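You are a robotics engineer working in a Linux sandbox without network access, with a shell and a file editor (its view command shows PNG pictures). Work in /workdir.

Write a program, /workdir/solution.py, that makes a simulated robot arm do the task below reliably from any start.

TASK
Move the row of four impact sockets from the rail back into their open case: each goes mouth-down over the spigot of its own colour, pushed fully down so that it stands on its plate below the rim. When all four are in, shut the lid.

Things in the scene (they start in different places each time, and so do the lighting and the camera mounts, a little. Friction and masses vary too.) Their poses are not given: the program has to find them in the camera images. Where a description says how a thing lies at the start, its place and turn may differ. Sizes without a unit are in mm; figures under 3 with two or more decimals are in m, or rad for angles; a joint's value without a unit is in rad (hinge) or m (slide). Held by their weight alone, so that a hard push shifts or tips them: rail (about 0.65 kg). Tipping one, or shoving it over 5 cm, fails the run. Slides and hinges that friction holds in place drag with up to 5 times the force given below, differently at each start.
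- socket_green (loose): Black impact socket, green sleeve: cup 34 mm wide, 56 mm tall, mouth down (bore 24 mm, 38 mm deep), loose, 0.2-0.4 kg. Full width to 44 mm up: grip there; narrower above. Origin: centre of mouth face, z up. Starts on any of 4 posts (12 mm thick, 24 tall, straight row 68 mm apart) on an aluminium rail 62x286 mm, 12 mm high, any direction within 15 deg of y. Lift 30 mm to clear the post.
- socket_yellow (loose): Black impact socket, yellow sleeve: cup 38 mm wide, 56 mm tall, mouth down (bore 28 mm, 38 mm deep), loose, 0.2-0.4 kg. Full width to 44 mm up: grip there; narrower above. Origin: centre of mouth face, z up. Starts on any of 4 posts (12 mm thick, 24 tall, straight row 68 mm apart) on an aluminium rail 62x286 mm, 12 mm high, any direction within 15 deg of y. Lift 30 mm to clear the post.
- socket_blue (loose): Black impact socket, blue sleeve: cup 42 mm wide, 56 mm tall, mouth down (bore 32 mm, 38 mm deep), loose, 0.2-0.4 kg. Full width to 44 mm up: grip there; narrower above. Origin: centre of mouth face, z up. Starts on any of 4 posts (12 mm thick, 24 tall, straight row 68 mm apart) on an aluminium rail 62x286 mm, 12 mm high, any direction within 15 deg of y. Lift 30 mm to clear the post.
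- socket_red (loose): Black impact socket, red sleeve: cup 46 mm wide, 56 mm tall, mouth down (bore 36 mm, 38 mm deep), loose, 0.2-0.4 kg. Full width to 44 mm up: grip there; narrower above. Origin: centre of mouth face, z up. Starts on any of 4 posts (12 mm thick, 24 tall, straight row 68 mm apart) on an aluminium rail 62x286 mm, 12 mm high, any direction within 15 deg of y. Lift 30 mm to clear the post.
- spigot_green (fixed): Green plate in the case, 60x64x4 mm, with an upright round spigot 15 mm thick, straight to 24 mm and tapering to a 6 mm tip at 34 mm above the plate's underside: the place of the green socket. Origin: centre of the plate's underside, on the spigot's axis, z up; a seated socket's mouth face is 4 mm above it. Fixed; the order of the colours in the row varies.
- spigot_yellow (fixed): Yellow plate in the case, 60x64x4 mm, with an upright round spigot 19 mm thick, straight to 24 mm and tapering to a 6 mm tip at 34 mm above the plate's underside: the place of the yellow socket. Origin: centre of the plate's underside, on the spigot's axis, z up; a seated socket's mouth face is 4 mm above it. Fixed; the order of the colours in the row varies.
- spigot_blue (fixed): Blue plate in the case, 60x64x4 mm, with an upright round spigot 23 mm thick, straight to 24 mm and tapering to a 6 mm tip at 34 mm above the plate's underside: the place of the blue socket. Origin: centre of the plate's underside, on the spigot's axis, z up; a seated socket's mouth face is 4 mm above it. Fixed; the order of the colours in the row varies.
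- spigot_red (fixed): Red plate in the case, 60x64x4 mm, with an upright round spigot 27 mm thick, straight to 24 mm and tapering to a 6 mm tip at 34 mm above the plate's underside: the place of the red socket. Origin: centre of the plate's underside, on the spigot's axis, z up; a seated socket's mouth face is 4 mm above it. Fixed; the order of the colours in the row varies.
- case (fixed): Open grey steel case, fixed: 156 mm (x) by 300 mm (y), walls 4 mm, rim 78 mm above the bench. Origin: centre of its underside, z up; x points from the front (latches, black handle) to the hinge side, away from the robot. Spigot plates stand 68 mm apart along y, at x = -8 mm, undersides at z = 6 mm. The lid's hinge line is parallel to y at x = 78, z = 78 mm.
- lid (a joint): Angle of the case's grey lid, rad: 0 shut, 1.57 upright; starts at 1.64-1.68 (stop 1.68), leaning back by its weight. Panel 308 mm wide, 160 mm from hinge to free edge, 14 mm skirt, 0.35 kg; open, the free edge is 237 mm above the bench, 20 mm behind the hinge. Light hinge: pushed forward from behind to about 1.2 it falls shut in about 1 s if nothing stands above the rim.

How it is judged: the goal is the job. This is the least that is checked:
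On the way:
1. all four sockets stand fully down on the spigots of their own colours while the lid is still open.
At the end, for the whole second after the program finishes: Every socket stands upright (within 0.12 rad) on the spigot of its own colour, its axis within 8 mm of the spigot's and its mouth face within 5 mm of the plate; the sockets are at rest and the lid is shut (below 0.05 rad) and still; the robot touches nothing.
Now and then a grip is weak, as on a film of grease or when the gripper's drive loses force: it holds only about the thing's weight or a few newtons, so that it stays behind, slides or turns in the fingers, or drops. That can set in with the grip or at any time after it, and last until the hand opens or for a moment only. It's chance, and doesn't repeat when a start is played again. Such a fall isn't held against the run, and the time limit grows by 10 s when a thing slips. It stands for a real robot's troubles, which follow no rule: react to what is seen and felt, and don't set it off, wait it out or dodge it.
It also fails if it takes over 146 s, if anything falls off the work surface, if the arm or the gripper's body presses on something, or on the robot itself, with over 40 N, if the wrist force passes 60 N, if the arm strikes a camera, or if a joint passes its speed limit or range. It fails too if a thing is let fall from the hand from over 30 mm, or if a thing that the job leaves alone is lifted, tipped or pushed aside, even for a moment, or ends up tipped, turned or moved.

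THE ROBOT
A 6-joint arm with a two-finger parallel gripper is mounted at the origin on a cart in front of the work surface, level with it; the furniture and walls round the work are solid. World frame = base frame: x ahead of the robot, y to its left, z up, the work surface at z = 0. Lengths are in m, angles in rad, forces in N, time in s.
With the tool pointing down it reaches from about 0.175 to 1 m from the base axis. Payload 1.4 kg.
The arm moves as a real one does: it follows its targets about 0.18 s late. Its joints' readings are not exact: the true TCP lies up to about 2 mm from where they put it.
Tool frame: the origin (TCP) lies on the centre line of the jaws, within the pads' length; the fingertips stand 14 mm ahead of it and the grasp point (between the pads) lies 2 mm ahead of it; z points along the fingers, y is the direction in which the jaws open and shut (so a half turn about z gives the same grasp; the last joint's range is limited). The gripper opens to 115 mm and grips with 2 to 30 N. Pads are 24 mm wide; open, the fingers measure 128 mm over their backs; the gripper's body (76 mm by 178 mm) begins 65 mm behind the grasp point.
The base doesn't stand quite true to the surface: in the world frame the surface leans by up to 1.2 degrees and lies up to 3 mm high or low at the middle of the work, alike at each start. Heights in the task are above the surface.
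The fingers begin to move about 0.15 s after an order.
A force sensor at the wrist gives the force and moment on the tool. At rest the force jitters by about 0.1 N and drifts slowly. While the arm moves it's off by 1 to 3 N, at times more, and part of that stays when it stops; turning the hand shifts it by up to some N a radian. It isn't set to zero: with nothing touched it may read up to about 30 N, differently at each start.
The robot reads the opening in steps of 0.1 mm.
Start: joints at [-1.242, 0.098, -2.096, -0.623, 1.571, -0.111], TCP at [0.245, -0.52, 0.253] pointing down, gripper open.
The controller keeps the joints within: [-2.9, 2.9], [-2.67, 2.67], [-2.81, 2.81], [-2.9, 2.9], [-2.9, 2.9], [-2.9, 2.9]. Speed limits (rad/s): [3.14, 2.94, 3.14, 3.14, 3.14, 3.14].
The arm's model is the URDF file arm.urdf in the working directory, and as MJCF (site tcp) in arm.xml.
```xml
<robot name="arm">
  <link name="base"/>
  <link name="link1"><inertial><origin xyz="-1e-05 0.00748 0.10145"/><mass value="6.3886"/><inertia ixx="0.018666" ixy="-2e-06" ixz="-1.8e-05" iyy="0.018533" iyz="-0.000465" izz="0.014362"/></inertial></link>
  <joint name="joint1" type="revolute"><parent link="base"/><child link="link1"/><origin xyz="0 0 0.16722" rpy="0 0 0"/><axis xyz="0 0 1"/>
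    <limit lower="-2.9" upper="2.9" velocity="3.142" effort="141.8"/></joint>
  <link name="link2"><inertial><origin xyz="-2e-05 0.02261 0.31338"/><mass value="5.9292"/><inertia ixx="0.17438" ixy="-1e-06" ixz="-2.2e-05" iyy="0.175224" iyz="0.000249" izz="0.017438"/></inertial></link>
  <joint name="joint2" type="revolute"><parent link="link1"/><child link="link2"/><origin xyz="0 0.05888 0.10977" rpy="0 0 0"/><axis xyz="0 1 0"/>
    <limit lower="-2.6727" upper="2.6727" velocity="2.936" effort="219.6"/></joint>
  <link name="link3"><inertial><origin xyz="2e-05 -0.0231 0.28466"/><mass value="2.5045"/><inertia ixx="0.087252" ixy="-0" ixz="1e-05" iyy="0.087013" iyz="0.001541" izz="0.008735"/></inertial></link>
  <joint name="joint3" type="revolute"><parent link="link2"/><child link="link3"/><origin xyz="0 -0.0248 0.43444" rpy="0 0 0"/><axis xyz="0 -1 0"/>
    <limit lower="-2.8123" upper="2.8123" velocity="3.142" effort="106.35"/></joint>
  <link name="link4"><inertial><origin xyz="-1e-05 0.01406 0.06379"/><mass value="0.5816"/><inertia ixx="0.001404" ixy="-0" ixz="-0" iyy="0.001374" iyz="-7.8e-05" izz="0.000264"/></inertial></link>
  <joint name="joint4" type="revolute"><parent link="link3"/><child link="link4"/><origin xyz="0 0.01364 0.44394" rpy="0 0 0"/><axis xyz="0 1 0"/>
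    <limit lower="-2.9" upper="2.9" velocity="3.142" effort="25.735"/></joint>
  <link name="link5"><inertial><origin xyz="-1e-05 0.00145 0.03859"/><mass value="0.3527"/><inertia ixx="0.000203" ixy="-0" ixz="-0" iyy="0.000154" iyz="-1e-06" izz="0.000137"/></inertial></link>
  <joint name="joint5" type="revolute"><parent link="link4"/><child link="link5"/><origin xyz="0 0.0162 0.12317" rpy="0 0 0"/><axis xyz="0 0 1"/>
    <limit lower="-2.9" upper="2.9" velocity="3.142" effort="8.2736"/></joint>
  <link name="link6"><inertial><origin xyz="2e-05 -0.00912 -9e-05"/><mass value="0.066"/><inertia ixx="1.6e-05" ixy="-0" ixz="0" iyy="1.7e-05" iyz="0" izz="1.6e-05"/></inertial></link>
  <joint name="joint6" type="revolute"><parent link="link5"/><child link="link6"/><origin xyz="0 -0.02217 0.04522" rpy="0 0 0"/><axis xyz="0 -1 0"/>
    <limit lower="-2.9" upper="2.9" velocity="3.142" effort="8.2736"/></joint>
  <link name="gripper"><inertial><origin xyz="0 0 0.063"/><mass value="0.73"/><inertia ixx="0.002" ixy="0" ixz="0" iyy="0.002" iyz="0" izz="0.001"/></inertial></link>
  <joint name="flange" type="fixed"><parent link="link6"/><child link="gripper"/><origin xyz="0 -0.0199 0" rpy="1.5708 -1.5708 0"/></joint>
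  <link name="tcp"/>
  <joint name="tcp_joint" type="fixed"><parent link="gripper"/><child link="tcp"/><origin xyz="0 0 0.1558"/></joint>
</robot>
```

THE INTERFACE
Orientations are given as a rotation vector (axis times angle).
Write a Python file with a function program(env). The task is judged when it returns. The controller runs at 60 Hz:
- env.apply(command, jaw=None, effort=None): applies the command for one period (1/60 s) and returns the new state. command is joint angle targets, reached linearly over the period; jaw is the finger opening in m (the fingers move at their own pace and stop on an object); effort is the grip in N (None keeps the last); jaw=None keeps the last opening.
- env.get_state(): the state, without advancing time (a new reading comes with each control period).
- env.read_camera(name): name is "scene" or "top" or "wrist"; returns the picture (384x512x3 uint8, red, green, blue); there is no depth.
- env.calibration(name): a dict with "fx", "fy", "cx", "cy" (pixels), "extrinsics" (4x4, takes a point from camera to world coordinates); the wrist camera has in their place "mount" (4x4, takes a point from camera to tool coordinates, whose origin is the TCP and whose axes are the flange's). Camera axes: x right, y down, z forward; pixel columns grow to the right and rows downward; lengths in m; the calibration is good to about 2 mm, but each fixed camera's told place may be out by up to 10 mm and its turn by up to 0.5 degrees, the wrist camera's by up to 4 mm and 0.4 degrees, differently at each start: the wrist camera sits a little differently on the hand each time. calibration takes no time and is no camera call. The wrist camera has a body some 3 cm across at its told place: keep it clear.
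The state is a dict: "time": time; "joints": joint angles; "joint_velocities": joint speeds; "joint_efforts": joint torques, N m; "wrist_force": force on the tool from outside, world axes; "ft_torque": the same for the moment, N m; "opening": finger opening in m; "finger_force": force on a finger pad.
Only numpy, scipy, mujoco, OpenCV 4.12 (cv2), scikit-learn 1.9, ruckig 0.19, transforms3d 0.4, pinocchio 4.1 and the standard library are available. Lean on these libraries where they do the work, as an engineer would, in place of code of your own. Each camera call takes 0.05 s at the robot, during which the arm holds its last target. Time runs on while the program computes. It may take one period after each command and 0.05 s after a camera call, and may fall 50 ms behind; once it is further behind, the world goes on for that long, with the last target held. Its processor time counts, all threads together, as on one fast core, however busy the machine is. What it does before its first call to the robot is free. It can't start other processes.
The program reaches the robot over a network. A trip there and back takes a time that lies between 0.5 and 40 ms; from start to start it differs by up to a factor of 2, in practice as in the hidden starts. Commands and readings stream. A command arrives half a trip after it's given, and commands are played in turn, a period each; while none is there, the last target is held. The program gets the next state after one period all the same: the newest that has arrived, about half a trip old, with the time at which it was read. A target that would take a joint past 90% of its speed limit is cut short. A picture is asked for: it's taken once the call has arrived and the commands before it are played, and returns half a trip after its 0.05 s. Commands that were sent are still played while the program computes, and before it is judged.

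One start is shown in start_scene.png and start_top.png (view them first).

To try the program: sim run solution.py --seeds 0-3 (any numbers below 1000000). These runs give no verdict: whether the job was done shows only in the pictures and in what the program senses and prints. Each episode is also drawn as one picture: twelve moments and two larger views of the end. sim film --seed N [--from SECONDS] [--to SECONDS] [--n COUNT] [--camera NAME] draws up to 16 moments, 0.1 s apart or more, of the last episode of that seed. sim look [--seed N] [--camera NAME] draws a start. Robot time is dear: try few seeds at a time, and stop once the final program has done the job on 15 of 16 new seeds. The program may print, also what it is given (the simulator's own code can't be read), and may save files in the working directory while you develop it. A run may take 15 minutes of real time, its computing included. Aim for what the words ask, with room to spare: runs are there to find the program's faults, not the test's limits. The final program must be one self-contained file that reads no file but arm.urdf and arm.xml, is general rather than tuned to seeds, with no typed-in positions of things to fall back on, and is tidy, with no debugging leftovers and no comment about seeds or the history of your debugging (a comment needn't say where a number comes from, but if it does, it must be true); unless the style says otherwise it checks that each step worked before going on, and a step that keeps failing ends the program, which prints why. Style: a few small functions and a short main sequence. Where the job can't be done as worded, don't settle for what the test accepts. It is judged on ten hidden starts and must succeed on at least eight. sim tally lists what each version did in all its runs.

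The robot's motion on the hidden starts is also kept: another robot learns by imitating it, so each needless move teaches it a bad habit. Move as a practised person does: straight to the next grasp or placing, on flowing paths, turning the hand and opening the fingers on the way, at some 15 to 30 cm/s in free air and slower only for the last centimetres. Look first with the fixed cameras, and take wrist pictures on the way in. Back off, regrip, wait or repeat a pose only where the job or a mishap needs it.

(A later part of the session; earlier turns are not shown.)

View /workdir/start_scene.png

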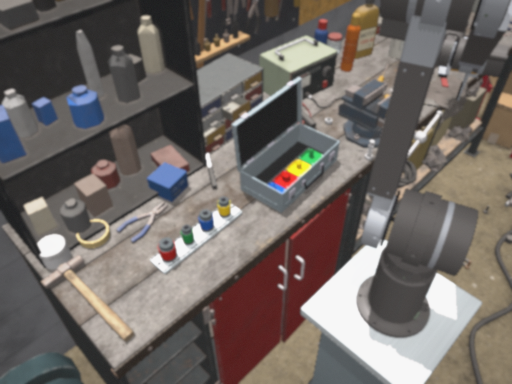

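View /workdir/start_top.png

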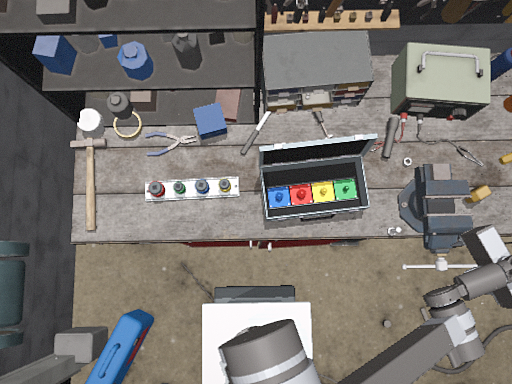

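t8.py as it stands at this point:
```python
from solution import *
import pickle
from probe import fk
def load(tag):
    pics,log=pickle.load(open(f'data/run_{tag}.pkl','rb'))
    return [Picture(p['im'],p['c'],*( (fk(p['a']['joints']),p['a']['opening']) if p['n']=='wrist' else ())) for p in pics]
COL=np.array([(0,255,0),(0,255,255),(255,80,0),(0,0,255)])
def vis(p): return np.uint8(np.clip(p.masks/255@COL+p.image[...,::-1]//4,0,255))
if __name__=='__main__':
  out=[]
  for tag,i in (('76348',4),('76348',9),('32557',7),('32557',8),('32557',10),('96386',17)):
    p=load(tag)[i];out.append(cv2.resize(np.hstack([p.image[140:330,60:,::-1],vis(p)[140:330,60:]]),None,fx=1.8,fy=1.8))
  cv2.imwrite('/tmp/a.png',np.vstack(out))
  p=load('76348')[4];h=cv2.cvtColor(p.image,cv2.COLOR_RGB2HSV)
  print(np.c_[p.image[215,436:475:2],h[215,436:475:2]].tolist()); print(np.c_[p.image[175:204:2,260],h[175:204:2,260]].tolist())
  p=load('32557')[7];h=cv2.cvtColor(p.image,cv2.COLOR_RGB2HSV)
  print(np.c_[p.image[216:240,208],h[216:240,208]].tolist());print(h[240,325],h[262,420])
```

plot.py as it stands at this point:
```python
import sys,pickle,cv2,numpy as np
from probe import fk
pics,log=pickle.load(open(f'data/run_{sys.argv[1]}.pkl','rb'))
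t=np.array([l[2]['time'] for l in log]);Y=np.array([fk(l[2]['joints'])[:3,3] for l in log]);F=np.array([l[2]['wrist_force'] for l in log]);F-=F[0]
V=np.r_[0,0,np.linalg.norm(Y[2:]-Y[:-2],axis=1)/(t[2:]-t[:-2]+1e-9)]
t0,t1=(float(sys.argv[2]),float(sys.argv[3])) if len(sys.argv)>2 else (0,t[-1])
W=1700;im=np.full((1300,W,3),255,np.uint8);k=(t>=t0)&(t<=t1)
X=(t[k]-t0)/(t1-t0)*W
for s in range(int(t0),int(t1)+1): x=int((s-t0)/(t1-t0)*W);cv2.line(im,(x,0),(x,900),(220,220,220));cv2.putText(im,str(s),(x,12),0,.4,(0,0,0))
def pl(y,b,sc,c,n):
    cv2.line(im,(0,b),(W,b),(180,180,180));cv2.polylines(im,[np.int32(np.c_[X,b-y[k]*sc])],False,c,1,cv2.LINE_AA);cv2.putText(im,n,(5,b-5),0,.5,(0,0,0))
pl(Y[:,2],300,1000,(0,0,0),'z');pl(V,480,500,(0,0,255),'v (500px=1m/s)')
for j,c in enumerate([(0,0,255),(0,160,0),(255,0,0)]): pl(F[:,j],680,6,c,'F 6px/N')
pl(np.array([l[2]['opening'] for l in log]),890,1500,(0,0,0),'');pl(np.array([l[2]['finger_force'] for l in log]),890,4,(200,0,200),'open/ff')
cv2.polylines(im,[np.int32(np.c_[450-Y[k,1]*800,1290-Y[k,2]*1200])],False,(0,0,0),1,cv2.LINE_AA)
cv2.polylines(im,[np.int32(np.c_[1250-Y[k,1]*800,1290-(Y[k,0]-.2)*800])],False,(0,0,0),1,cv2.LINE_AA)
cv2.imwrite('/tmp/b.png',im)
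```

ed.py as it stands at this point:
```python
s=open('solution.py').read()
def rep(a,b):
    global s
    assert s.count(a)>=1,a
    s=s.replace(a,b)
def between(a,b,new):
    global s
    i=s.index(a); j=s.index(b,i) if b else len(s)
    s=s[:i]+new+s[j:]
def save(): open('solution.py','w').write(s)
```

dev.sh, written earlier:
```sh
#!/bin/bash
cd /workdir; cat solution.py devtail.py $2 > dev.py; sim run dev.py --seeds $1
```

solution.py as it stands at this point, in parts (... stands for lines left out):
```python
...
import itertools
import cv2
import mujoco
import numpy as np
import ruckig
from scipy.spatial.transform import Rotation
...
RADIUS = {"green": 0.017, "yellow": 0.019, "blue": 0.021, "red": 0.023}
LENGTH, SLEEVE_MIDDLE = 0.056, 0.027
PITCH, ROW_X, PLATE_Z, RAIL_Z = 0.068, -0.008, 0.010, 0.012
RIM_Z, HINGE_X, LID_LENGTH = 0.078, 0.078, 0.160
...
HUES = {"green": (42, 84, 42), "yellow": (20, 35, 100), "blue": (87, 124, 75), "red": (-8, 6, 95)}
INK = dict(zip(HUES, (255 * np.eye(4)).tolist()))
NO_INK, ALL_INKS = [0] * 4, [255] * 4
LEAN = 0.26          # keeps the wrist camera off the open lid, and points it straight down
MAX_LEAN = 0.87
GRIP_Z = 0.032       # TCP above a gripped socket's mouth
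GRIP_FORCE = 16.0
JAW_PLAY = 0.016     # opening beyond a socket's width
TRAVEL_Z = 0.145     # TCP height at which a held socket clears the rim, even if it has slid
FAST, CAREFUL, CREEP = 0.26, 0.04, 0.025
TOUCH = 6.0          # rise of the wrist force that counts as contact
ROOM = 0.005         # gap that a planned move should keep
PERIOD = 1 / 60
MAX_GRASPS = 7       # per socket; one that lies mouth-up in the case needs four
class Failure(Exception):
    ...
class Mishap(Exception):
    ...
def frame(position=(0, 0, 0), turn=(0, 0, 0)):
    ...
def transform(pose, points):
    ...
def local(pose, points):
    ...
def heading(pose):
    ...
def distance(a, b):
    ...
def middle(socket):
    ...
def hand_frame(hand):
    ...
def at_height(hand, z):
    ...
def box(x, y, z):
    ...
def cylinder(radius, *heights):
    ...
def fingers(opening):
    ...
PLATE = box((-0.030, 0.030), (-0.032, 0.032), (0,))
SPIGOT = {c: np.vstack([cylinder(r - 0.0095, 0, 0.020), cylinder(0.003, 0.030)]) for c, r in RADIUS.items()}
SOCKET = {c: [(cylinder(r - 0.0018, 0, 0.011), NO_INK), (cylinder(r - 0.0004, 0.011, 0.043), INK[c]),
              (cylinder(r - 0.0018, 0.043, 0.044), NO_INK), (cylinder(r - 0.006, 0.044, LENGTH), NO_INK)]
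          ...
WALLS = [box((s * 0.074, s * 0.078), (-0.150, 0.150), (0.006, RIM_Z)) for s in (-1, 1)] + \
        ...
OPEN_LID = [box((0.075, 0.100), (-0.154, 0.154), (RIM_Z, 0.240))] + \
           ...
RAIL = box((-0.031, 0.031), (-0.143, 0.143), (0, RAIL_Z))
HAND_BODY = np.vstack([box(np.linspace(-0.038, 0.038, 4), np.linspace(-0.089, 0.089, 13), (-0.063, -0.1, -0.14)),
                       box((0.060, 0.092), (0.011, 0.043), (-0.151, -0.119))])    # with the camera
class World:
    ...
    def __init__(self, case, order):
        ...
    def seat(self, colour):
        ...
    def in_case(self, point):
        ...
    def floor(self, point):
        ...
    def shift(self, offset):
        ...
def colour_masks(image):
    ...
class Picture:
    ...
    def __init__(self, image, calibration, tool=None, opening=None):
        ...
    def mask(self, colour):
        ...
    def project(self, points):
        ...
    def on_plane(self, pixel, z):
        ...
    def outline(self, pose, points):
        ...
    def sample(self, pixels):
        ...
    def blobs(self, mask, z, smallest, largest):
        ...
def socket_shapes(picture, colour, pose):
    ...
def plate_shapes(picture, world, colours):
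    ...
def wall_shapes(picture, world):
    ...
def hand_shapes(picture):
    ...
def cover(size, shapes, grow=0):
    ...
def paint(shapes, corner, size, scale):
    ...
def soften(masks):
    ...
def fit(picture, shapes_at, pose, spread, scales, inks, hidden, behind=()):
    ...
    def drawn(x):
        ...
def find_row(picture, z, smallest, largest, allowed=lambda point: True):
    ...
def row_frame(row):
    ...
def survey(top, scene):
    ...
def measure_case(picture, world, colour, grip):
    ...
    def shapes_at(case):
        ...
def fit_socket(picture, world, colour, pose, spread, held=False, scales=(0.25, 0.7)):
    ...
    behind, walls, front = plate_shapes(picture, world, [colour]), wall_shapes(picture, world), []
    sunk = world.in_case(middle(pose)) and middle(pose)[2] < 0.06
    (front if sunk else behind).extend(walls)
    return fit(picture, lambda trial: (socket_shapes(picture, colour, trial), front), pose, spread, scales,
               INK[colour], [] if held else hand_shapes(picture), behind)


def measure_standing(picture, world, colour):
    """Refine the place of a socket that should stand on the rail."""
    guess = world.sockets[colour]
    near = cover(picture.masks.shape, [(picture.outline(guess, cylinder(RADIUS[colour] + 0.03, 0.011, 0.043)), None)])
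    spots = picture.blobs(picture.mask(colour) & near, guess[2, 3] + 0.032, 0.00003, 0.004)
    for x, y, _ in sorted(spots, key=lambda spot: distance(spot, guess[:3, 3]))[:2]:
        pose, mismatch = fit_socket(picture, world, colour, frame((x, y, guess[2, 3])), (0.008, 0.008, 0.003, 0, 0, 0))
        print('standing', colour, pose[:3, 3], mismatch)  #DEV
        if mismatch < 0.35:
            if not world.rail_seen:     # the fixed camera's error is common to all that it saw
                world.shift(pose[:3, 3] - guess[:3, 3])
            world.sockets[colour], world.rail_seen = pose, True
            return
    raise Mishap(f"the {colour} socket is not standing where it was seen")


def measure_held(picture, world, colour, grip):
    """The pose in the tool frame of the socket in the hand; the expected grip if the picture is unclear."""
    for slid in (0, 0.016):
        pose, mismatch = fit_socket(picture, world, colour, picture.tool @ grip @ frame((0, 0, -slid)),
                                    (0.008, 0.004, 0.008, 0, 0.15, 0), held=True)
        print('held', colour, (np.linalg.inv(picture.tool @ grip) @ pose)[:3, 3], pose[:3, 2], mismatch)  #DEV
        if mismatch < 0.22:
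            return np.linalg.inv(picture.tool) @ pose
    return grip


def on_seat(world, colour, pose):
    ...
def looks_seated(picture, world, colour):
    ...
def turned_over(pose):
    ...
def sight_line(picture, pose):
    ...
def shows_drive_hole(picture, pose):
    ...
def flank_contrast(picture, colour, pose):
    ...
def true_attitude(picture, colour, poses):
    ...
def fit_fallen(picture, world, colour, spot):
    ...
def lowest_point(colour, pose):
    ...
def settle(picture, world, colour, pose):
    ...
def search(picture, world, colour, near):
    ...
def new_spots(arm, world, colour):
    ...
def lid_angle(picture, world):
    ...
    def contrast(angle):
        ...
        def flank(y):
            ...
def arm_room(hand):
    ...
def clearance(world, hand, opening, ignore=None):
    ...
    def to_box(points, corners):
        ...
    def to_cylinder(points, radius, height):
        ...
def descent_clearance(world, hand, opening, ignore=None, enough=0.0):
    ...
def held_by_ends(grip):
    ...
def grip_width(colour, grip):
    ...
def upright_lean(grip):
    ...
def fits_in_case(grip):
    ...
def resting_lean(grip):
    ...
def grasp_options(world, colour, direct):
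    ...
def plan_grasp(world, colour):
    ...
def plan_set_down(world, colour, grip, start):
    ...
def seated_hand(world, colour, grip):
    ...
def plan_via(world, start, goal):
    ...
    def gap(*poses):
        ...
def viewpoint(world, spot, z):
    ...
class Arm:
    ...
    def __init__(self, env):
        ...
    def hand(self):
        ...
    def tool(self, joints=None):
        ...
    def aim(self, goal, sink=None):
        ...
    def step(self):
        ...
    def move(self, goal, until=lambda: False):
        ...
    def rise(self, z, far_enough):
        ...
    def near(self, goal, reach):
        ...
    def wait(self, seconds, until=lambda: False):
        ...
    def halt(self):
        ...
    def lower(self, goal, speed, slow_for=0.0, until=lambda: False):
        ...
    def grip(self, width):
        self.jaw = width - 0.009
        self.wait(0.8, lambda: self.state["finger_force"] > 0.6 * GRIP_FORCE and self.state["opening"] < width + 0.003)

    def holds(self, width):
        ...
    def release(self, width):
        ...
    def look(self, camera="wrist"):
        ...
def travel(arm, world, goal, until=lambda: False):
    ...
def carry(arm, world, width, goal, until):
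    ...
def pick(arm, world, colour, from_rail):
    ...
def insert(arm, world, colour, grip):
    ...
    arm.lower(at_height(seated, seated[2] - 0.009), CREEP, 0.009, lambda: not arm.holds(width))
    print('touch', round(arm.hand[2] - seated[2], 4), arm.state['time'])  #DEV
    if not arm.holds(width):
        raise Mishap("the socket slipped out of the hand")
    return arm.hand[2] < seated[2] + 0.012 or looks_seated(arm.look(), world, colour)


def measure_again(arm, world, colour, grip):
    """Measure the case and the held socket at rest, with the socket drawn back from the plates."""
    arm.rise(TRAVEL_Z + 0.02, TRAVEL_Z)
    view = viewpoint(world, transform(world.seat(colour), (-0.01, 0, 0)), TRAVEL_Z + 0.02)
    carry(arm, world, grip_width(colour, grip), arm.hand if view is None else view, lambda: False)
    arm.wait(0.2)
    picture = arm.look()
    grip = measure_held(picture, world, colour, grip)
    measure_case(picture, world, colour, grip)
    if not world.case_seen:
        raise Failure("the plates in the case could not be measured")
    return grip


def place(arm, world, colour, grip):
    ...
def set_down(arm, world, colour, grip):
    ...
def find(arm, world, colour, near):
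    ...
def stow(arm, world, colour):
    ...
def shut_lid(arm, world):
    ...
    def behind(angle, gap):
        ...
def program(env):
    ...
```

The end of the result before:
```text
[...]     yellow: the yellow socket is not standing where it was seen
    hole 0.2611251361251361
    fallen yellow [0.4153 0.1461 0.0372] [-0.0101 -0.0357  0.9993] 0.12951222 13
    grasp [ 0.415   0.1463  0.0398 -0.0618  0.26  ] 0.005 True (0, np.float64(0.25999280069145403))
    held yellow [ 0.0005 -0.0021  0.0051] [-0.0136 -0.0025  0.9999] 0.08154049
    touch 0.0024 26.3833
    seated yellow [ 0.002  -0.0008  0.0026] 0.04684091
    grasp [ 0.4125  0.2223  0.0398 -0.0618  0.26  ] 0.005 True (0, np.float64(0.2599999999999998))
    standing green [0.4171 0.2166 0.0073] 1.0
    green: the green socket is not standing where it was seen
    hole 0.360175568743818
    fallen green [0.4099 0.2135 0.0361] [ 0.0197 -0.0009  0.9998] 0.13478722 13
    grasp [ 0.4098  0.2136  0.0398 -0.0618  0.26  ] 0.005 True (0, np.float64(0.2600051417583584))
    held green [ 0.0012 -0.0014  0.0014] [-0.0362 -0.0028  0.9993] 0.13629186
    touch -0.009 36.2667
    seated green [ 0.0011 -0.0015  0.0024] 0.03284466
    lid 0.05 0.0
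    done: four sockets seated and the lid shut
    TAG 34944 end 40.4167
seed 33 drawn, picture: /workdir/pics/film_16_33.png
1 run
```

```bash
cd /workdir; python - <<'E'
from t8 import *
P=load('34944');Q=load('32557')
print([(i,round(p.tool[2,3],3),p.tool[:2,3].round(3).tolist()) for i,p in enumerate(P) if p.tool is not None])
ims=[P[i] for i in (6,10,14,16)]+[Q[-1],Q[6]]
cv2.imwrite('/tmp/a.png',np.vstack([np.hstack([p.image[...,::-1] for p in ims[:3]]),np.hstack([vis(p) for p in ims[:3]]),np.hstack([p.image[...,::-1] for p in ims[3:]])]))
E
python plot.py 32557
```

View /tmp/a.png

View /tmp/b.png

```text
[(2, np.float64(0.167), [0.383, -0.073]), (3, np.float64(0.123), [0.429, 0.01]), (4, np.float64(0.143), [0.459, -0.194]), (5, np.float64(0.058), [0.469, -0.281]), (6, np.float64(0.145), [0.432, -0.001]), (7, np.float64(0.145), [0.397, 0.086]), (8, np.float64(0.144), [0.423, 0.078]), (9, np.float64(0.059), [0.464, -0.349]), (10, np.float64(0.146), [0.433, 0.066]), (11, np.float64(0.145), [0.404, 0.155]), (12, np.float64(0.144), [0.418, 0.144]), (13, np.float64(0.057), [0.477, -0.145]), (14, np.float64(0.146), [0.431, 0.135]), (15, np.float64(0.145), [0.393, 0.223]), (16, np.float64(0.144), [0.413, 0.212]), (17, np.float64(0.056), [0.472, -0.214]), (18, np.float64(0.214), [0.511, -0.252])]
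```

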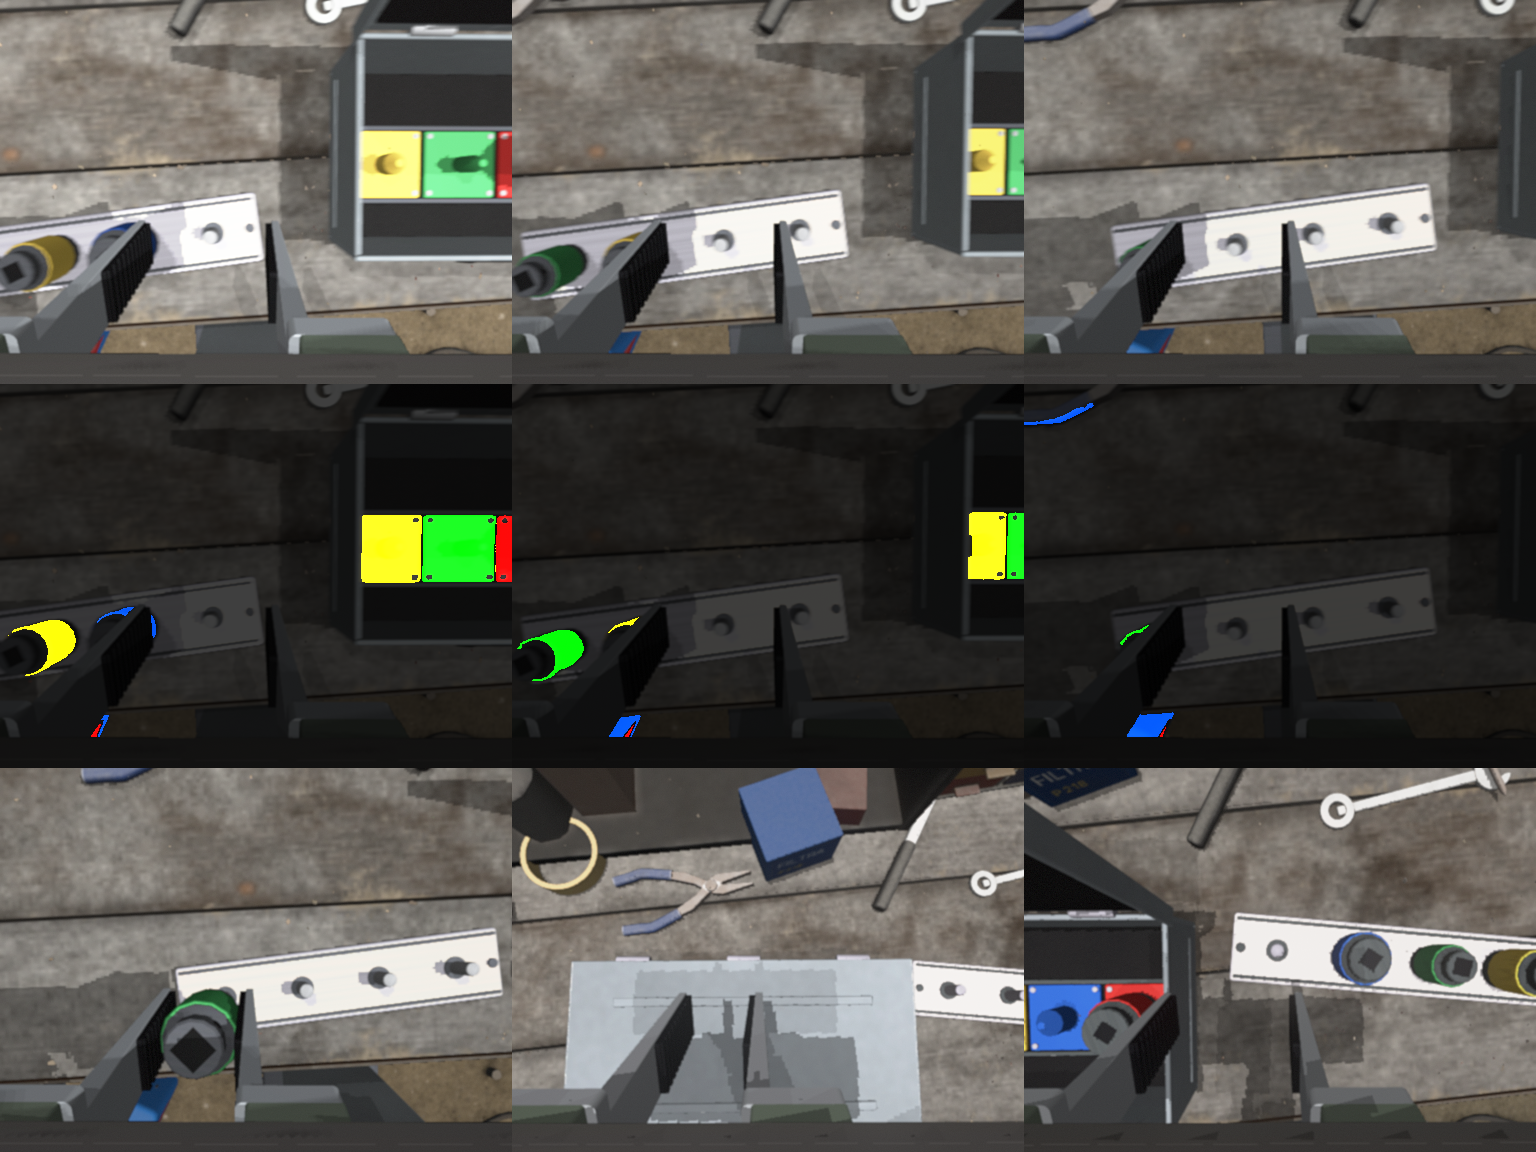

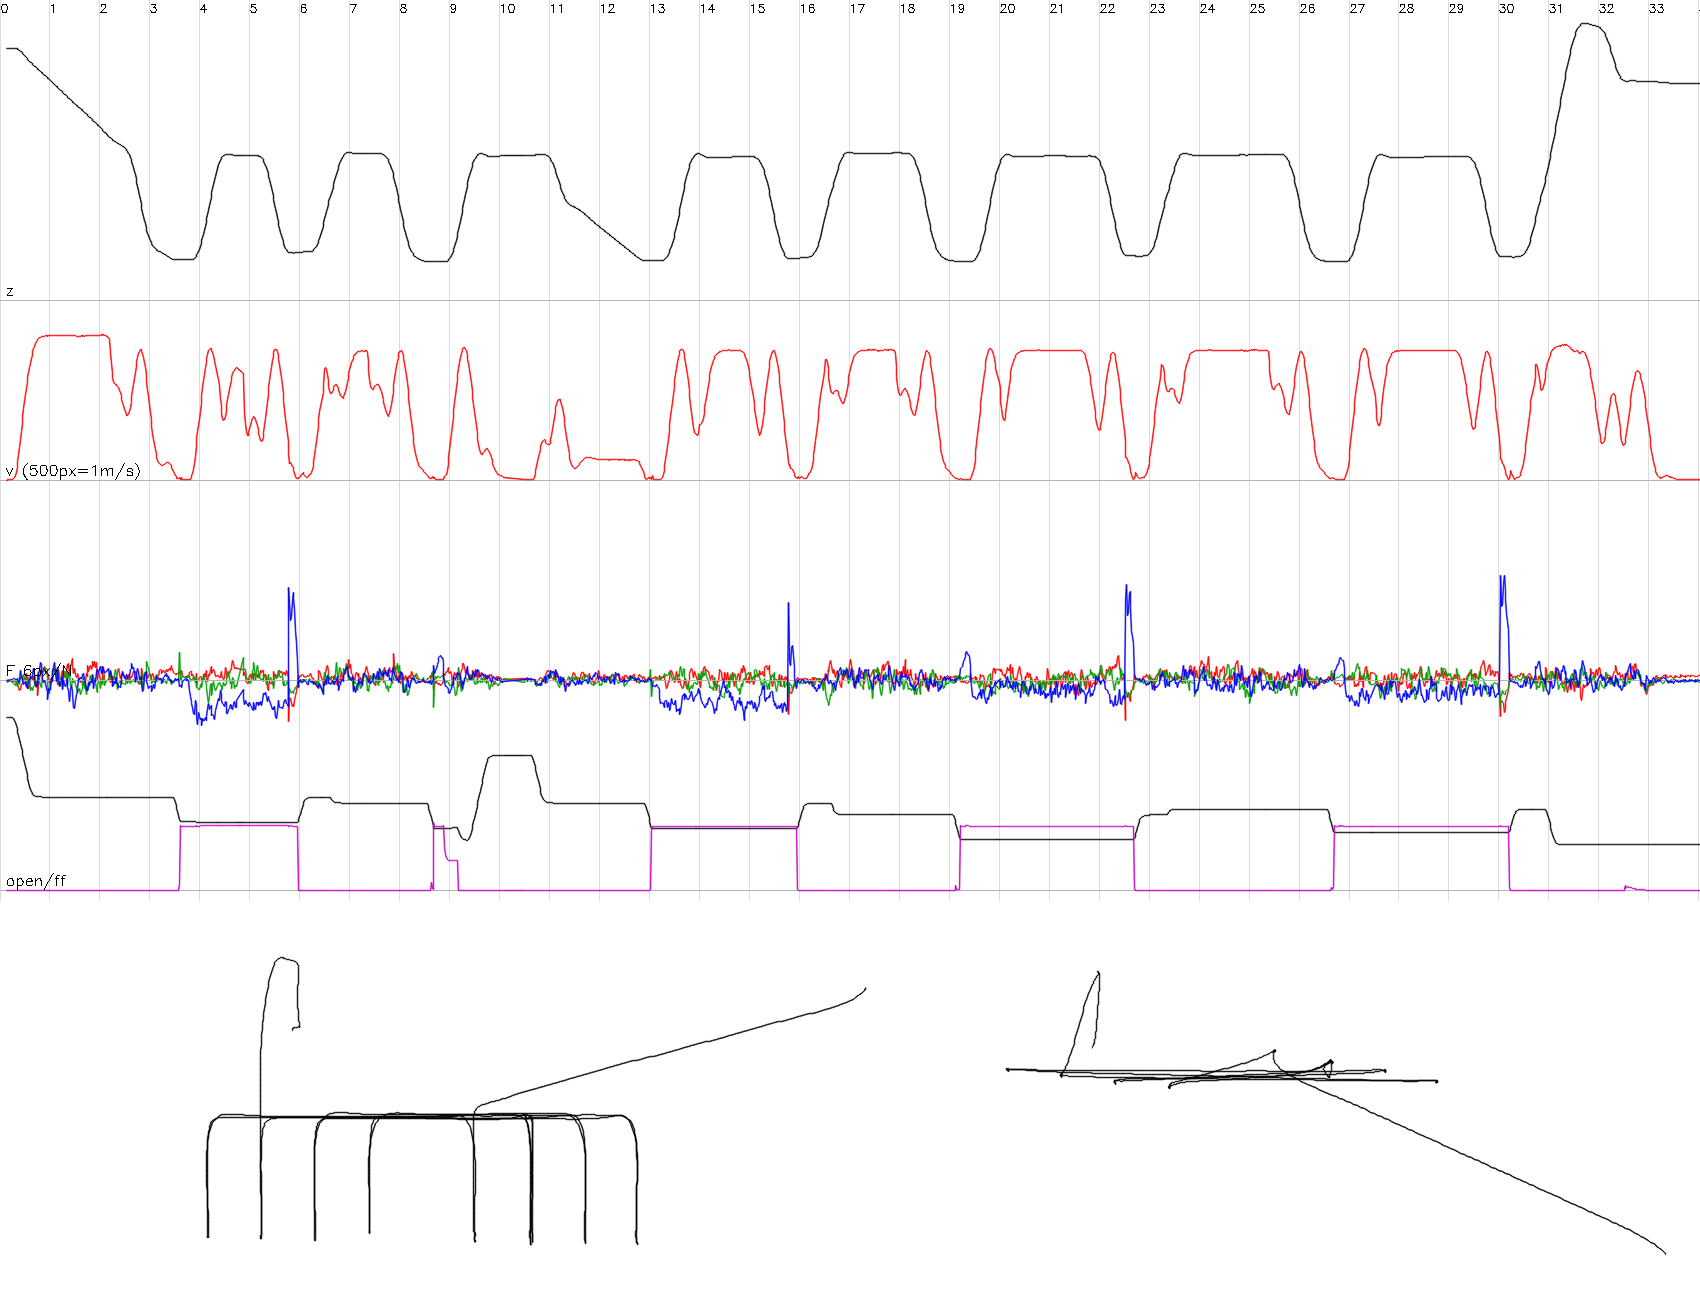

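```bash
cd /workdir; python - <<'E'
from ed import *
between("def measure_standing","def measure_held",'''def measure_standing(picture, world, colour):
    """Refine the place of a socket that should stand on the rail. False if it is hidden or not there."""
    guess, size = world.sockets[colour], picture.masks.shape
    itself = cover(size, socket_shapes(picture, colour, guess))
    if (itself & cover(size, hand_shapes(picture))).sum() > 0.3 * itself.sum():
        print('hidden')  #DEV
        return False
    near = cover(size, [(picture.outline(guess, cylinder(RADIUS[colour] + 0.03, 0.011, 0.043)), NO_INK)])
    spots = picture.blobs(picture.mask(colour) & near, guess[2, 3] + 0.032, 0.00003, 0.004)
    for x, y, _ in sorted(spots, key=lambda spot: distance(spot, guess[:3, 3]))[:2]:
        pose, mismatch = fit_socket(picture, world, colour, frame((x, y, guess[2, 3])), (0.008, 0.008, 0.003, 0, 0, 0))
        print('standing', colour, pose[:3, 3], mismatch)  #DEV
        if mismatch < 0.35:
            if not world.rail_seen:     # the fixed camera's error is common to all that it saw
                world.shift(pose[:3, 3] - guess[:3, 3])
            world.sockets[colour], world.rail_seen = pose, True
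            return True
    return False


''')
between("def pick(","def measure_again",'''def reach(arm, world, colour, from_rail):
    """Bring the open fingers round a socket. Returns the hand pose and the socket's pose in the hand."""
    grasp, grip = plan_grasp(world, colour)
    above, planned_for = at_height(grasp, TRAVEL_Z), world.sockets[colour][:3, 3].copy()
    arm.jaw = grip_width(colour, grip) + JAW_PLAY
    travel(arm, world, above, lambda: arm.near(above, 0.045))
    if from_rail and not measure_standing(arm.look(), world, colour):
        arm.move(above, lambda: distance(arm.tool()[:3, 3], above) < 0.02)
        if not measure_standing(arm.look(), world, colour):
            raise Mishap("the socket is not standing where it was seen")
    grasp[:3] += world.sockets[colour][:3, 3] - planned_for
    in_the_open = fits_in_case(grip) and not world.in_case(grasp[:3])
    arm.move(at_height(grasp, TRAVEL_Z), lambda: arm.near(grasp, 0.03 if in_the_open else 0.01))
    if arm.lower(grasp, CAREFUL, 0.0 if in_the_open else 0.05) and arm.hand[2] > grasp[2] + 0.008:
        raise Mishap("the fingers met something on the way down")
    return arm.hand, grip


def pick(arm, world, colour, from_rail):
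    """Grasp a socket and start to lift it. Returns its expected pose in the tool frame."""
    grasp, grip = reach(arm, world, colour, from_rail)
    width, lifted = grip_width(colour, grip), at_height(grasp, TRAVEL_Z)
    for _ in range(3):
        arm.grip(width)
        if not arm.holds(width):
            raise Mishap("the fingers closed on nothing")
        arm.move(lifted, lambda: arm.hand[2] > grasp[2] + 0.018 or not arm.squeezes())
        if arm.squeezes():
            break
        print(f"{colour}: the grip gave way at lift-off; gripping again")
        arm.move(grasp)
        arm.release(width)
    else:
        raise Mishap("the grip keeps giving way")
    del world.sockets[colour]
    arm.move(lifted, lambda: arm.hand[2] > (0.095 if from_rail else 0.13) or not arm.holds(width))
    if not arm.holds(width):
        raise Mishap("the socket stayed behind")
    return grip


def insert(arm, world, colour, grip):
    """Lower the held socket over its spigot until it stands on the plate. False if it sticks on the way."""
    width, seated = grip_width(colour, grip), seated_hand(world, colour, grip)
    above = at_height(seated, max(TRAVEL_Z, seated[2] + 0.09))
    arm.move(above, lambda: arm.near(above, 0.02) or not arm.holds(width))
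    touched = arm.lower(at_height(seated, seated[2] - 0.015), CREEP, 0.015, lambda: not arm.holds(width))
    print('touch', touched, round(arm.hand[2] - seated[2], 4), arm.state['time'])  #DEV
    if not arm.holds(width):
        raise Mishap("the socket slipped out of the hand")
    short = arm.hand[2] - seated[2]
    if touched and short < 0:       # the plates lie lower than they looked
        world.case[2, 3] += short / 2
    return short < 0.012 or looks_seated(arm.look(), world, colour)


''')
rep('''        self.wait(0.8, lambda: self.state["finger_force"] > 0.6 * GRIP_FORCE and self.state["opening"] < width + 0.003)
''','''        self.wait(0.8, lambda: self.squeezes() and self.state["opening"] < width + 0.003)

    def squeezes(self):
        return self.state["finger_force"] > 0.75 * GRIP_FORCE
''')
save()
E
cat > hook.py <<'E'
_hk=dict(t0=None,n=0,open=None,plan=None)
def HOOK(r,q,jaw,effort):
    if not r.log: return jaw,effort
    s=r.log[-1][2]; t=s['time']; h=_hk
    if h['plan'] is None:
        rng=np.random.default_rng(int(abs(r.pics[0]['c']['extrinsics'][:3,3].sum())*1e7)+7); h['plan']=(int(rng.integers(1,5)),rng.uniform(0.75,1.7)); print('DROP PLAN',h['plan'])
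    if s['finger_force']>10 and h['t0'] is None: h['t0']=t; h['n']+=1
    if s['finger_force']<1: h['t0']=None
    if h['t0'] and h['n']==h['plan'][0] and t-h['t0']>h['plan'][1] and h['open'] is None: h['open']=t; h['w']=s['opening']
    if h['open'] and t-h['open']<0.12: return h['w']+0.003,effort
    return jaw,effort
E
./dev.sh 10-13 hook.py | grep -vE "^    (via|held|standing|seated|flanks)" | sed 's/np.float64//g'
```

```text
seed 10: ran (59.76 s, 2.63 s of it while the program computed)
  peaks (forces smoothed over 0.04 s; joint_speed as a share of its limit): {'wrist_N': 17.5, 'joint_speed': 0.61}
  printed:
    grasp [ 0.4183 -0.0611  0.044  -0.0931  0.26  ] 0.0049 True (0, (0.2599999999999998))
    DROP PLAN (2, 1.582898341319751)
    case [0.4682 0.2634 0.003 ] -0.08703448181564742 0.02396953
    touch True -0.0034 6.125
    grasp [ 0.4395 -0.1261  0.0413 -0.087   0.26  ] 0.005 True (0, (0.2599999999999998))
    touch True 0.0979 11.3167
    yellow: the socket slipped out of the hand
    fallen yellow [0.4113 0.1655 0.0358] [-0.0734 -0.9958 -0.0538] 0.038048584 26
    fallen yellow [0.4102 0.1671 0.0292] [0.0808 0.9938 0.0759] 0.02747691 26
    grasp [ 0.4107  0.1682  0.026  -0.087   0.26  ] -0.0115 False (1, 0.0)
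    set down [ 0.406   0.0279  0.0139 -1.9635  0.    ] 1
    fallen yellow [0.4074 0.0338 0.0232] [ 0.9251 -0.3786  0.0285] 0.019520948 13
    grasp [ 0.4148  0.0314  0.0194 -0.4361 -0.78  ] 0.0014 False (0, (0.7907807965025699))
    set down [ 0.4774 -0.0085  0.0328  0.3927  0.7908] 0
    hole 0.5085478507205321
    fallen yellow [ 0.4776 -0.0075  0.0232] [-0.0515 -0.042   0.9978] 0.21984424 13
    grasp [ 0.4776 -0.0076  0.0293 -0.087   0.26  ] 0.005 True (0, (0.2598594301913879))
    touch True -0.0015 39.0833
    grasp [ 0.4653 -0.1866  0.0413 -0.087   0.26  ] 0.005 True (0, (0.2599999999999998))
    touch True -0.0015 46.175
    grasp [ 0.4865 -0.2503  0.0413 -0.087   0.26  ] 0.005 True (0, (0.2599999999999998))
    touch True 0.0019 54.3167
    lid 0.05 0.0
    done: four sockets seated and the lid shut
    TAG 03159 end 58.35
seed 11: ran (32.34 s, 0.12 s of it while the program computed)
  peaks (forces smoothed over 0.04 s; joint_speed as a share of its limit): {'wrist_N': 29.11, 'joint_speed': 0.41}
  printed:
    grasp [ 0.4111 -0.1379  0.044  -0.1123  0.26  ] 0.005 True (0, (0.2599999999999998))
    DROP PLAN (4, 1.1415060140517013)
    case [ 0.4437  0.0968 -0.0012] -0.11355105359942841 0.037871562
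    touch True 0.0016 5.9917
    grasp [ 0.4275 -0.2036  0.0415 -0.8117  0.26  ] 0.0043 True (0, (0.2599999999999998))
    touch True -0.0004 12.6
    grasp [ 0.4256 -0.2681  0.0415 -0.1136  0.26  ] 0.005 True (0, (0.2599999999999998))
    touch True -0.002 18.8583
    grasp [ 0.4193 -0.3366  0.0415 -0.1136  0.26  ] 0.005 True (0, (0.2599999999999998))
    green: the socket slipped out of the hand
    stopped: the green socket is nowhere within reach
    TAG 98492 end 30.9667
seed 12: stopped at 11.56 s: the force at the wrist passed 60 N (11.56 s)
  peaks (forces smoothed over 0.04 s; joint_speed as a share of its limit): {'wrist_N': 62.93, 'joint_speed': 0.35}
  printed:
    grasp [ 0.4686  0.1549  0.044  -0.0735  0.26  ] 0.005 True (0, (0.2599999999999998))
    DROP PLAN (4, 0.8067427987010746)
    case [ 0.4573 -0.2224 -0.005 ] -0.0775360946115267 0.02046542
    touch True 0.0047 7.2
    grasp [ 0.4966  0.2162  0.0412 -0.0775  0.26  ] 0.005 True (0, (0.2599999999999998))
    yellow: the grip gave way at lift-off; gripping again
seed 13: ran (60.84 s, 1.63 s of it while the program computed)
  peaks (forces smoothed over 0.04 s; joint_speed as a share of its limit): {'wrist_N': 19.71, 'joint_speed': 0.48}
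  printed:
    grasp [ 0.4313  0.1215  0.044  -0.0629  0.26  ] 0.005 True (0, (0.2599999999999998))
    DROP PLAN (4, 1.691787821954068)
    case [ 0.4564 -0.2195 -0.0051] -0.05802564749656656 0.017897848
    touch True 0.0046 6.875
    grasp [ 0.425   0.1904  0.0431 -0.058   0.26  ] 0.005 True (0, (0.2599999999999998))
    hidden
    touch True 0.0027 13.6667
    grasp [ 0.4265  0.2551  0.0431 -0.058   0.26  ] 0.005 True (0, (0.2599999999999998))
    hidden
    touch True -0.0019 21.8083
    grasp [ 0.4312  0.3231  0.0431 -0.058   0.26  ] 0.005 True (0, (0.2599999999999998))
    hidden
    yellow: the socket slipped out of the hand
    fallen yellow [ 0.3846 -0.008   0.0279] [ 0.5158 -0.8567 -0.005 ] 0.014869806 13
    fallen yellow [ 0.3843 -0.0081  0.0253] [ 0.5189 -0.8548  0.0016] 0.0150227435 13
    grasp [ 0.3848 -0.0115  0.0176 -0.9307  0.26  ] -0.0003 False (1, (0.25999999741310376))
    set down [ 0.5077  0.0968  0.0177 -0.7854  0.26  ] 1
    fallen yellow [0.5051 0.098  0.0288] [ 0.6516 -0.7585  0.0036] 0.02007595 13
    grasp [ 0.5097  0.0925  0.0212 -0.9307 -0.78  ] 0.0008 False (0, (0.790796295264427))
    set down [ 0.5077  0.0968  0.0346 -0.7854  0.7908] 0
    hole 0.6943877727445624
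    fallen yellow [0.5092 0.0924 0.0307] [-0.0493 -0.0075  0.9988] 0.22275694 13
    grasp [ 0.5089  0.0928  0.0311 -0.058   0.26  ] 0.005 True (0, (0.2599191677027508))
    touch True 0.0024 55.3167
    lid 0.1 0.0
    done: four sockets seated and the lid shut
    TAG 38496 end 59.4
seed 10 drawn, picture: /workdir/pics/film_20_10.png
seed 11 drawn, picture: /workdir/pics/film_20_11.png
seed 12 drawn, picture: /workdir/pics/film_20_12.png
seed 13 drawn, picture: /workdir/pics/film_20_13.png
4 run
```

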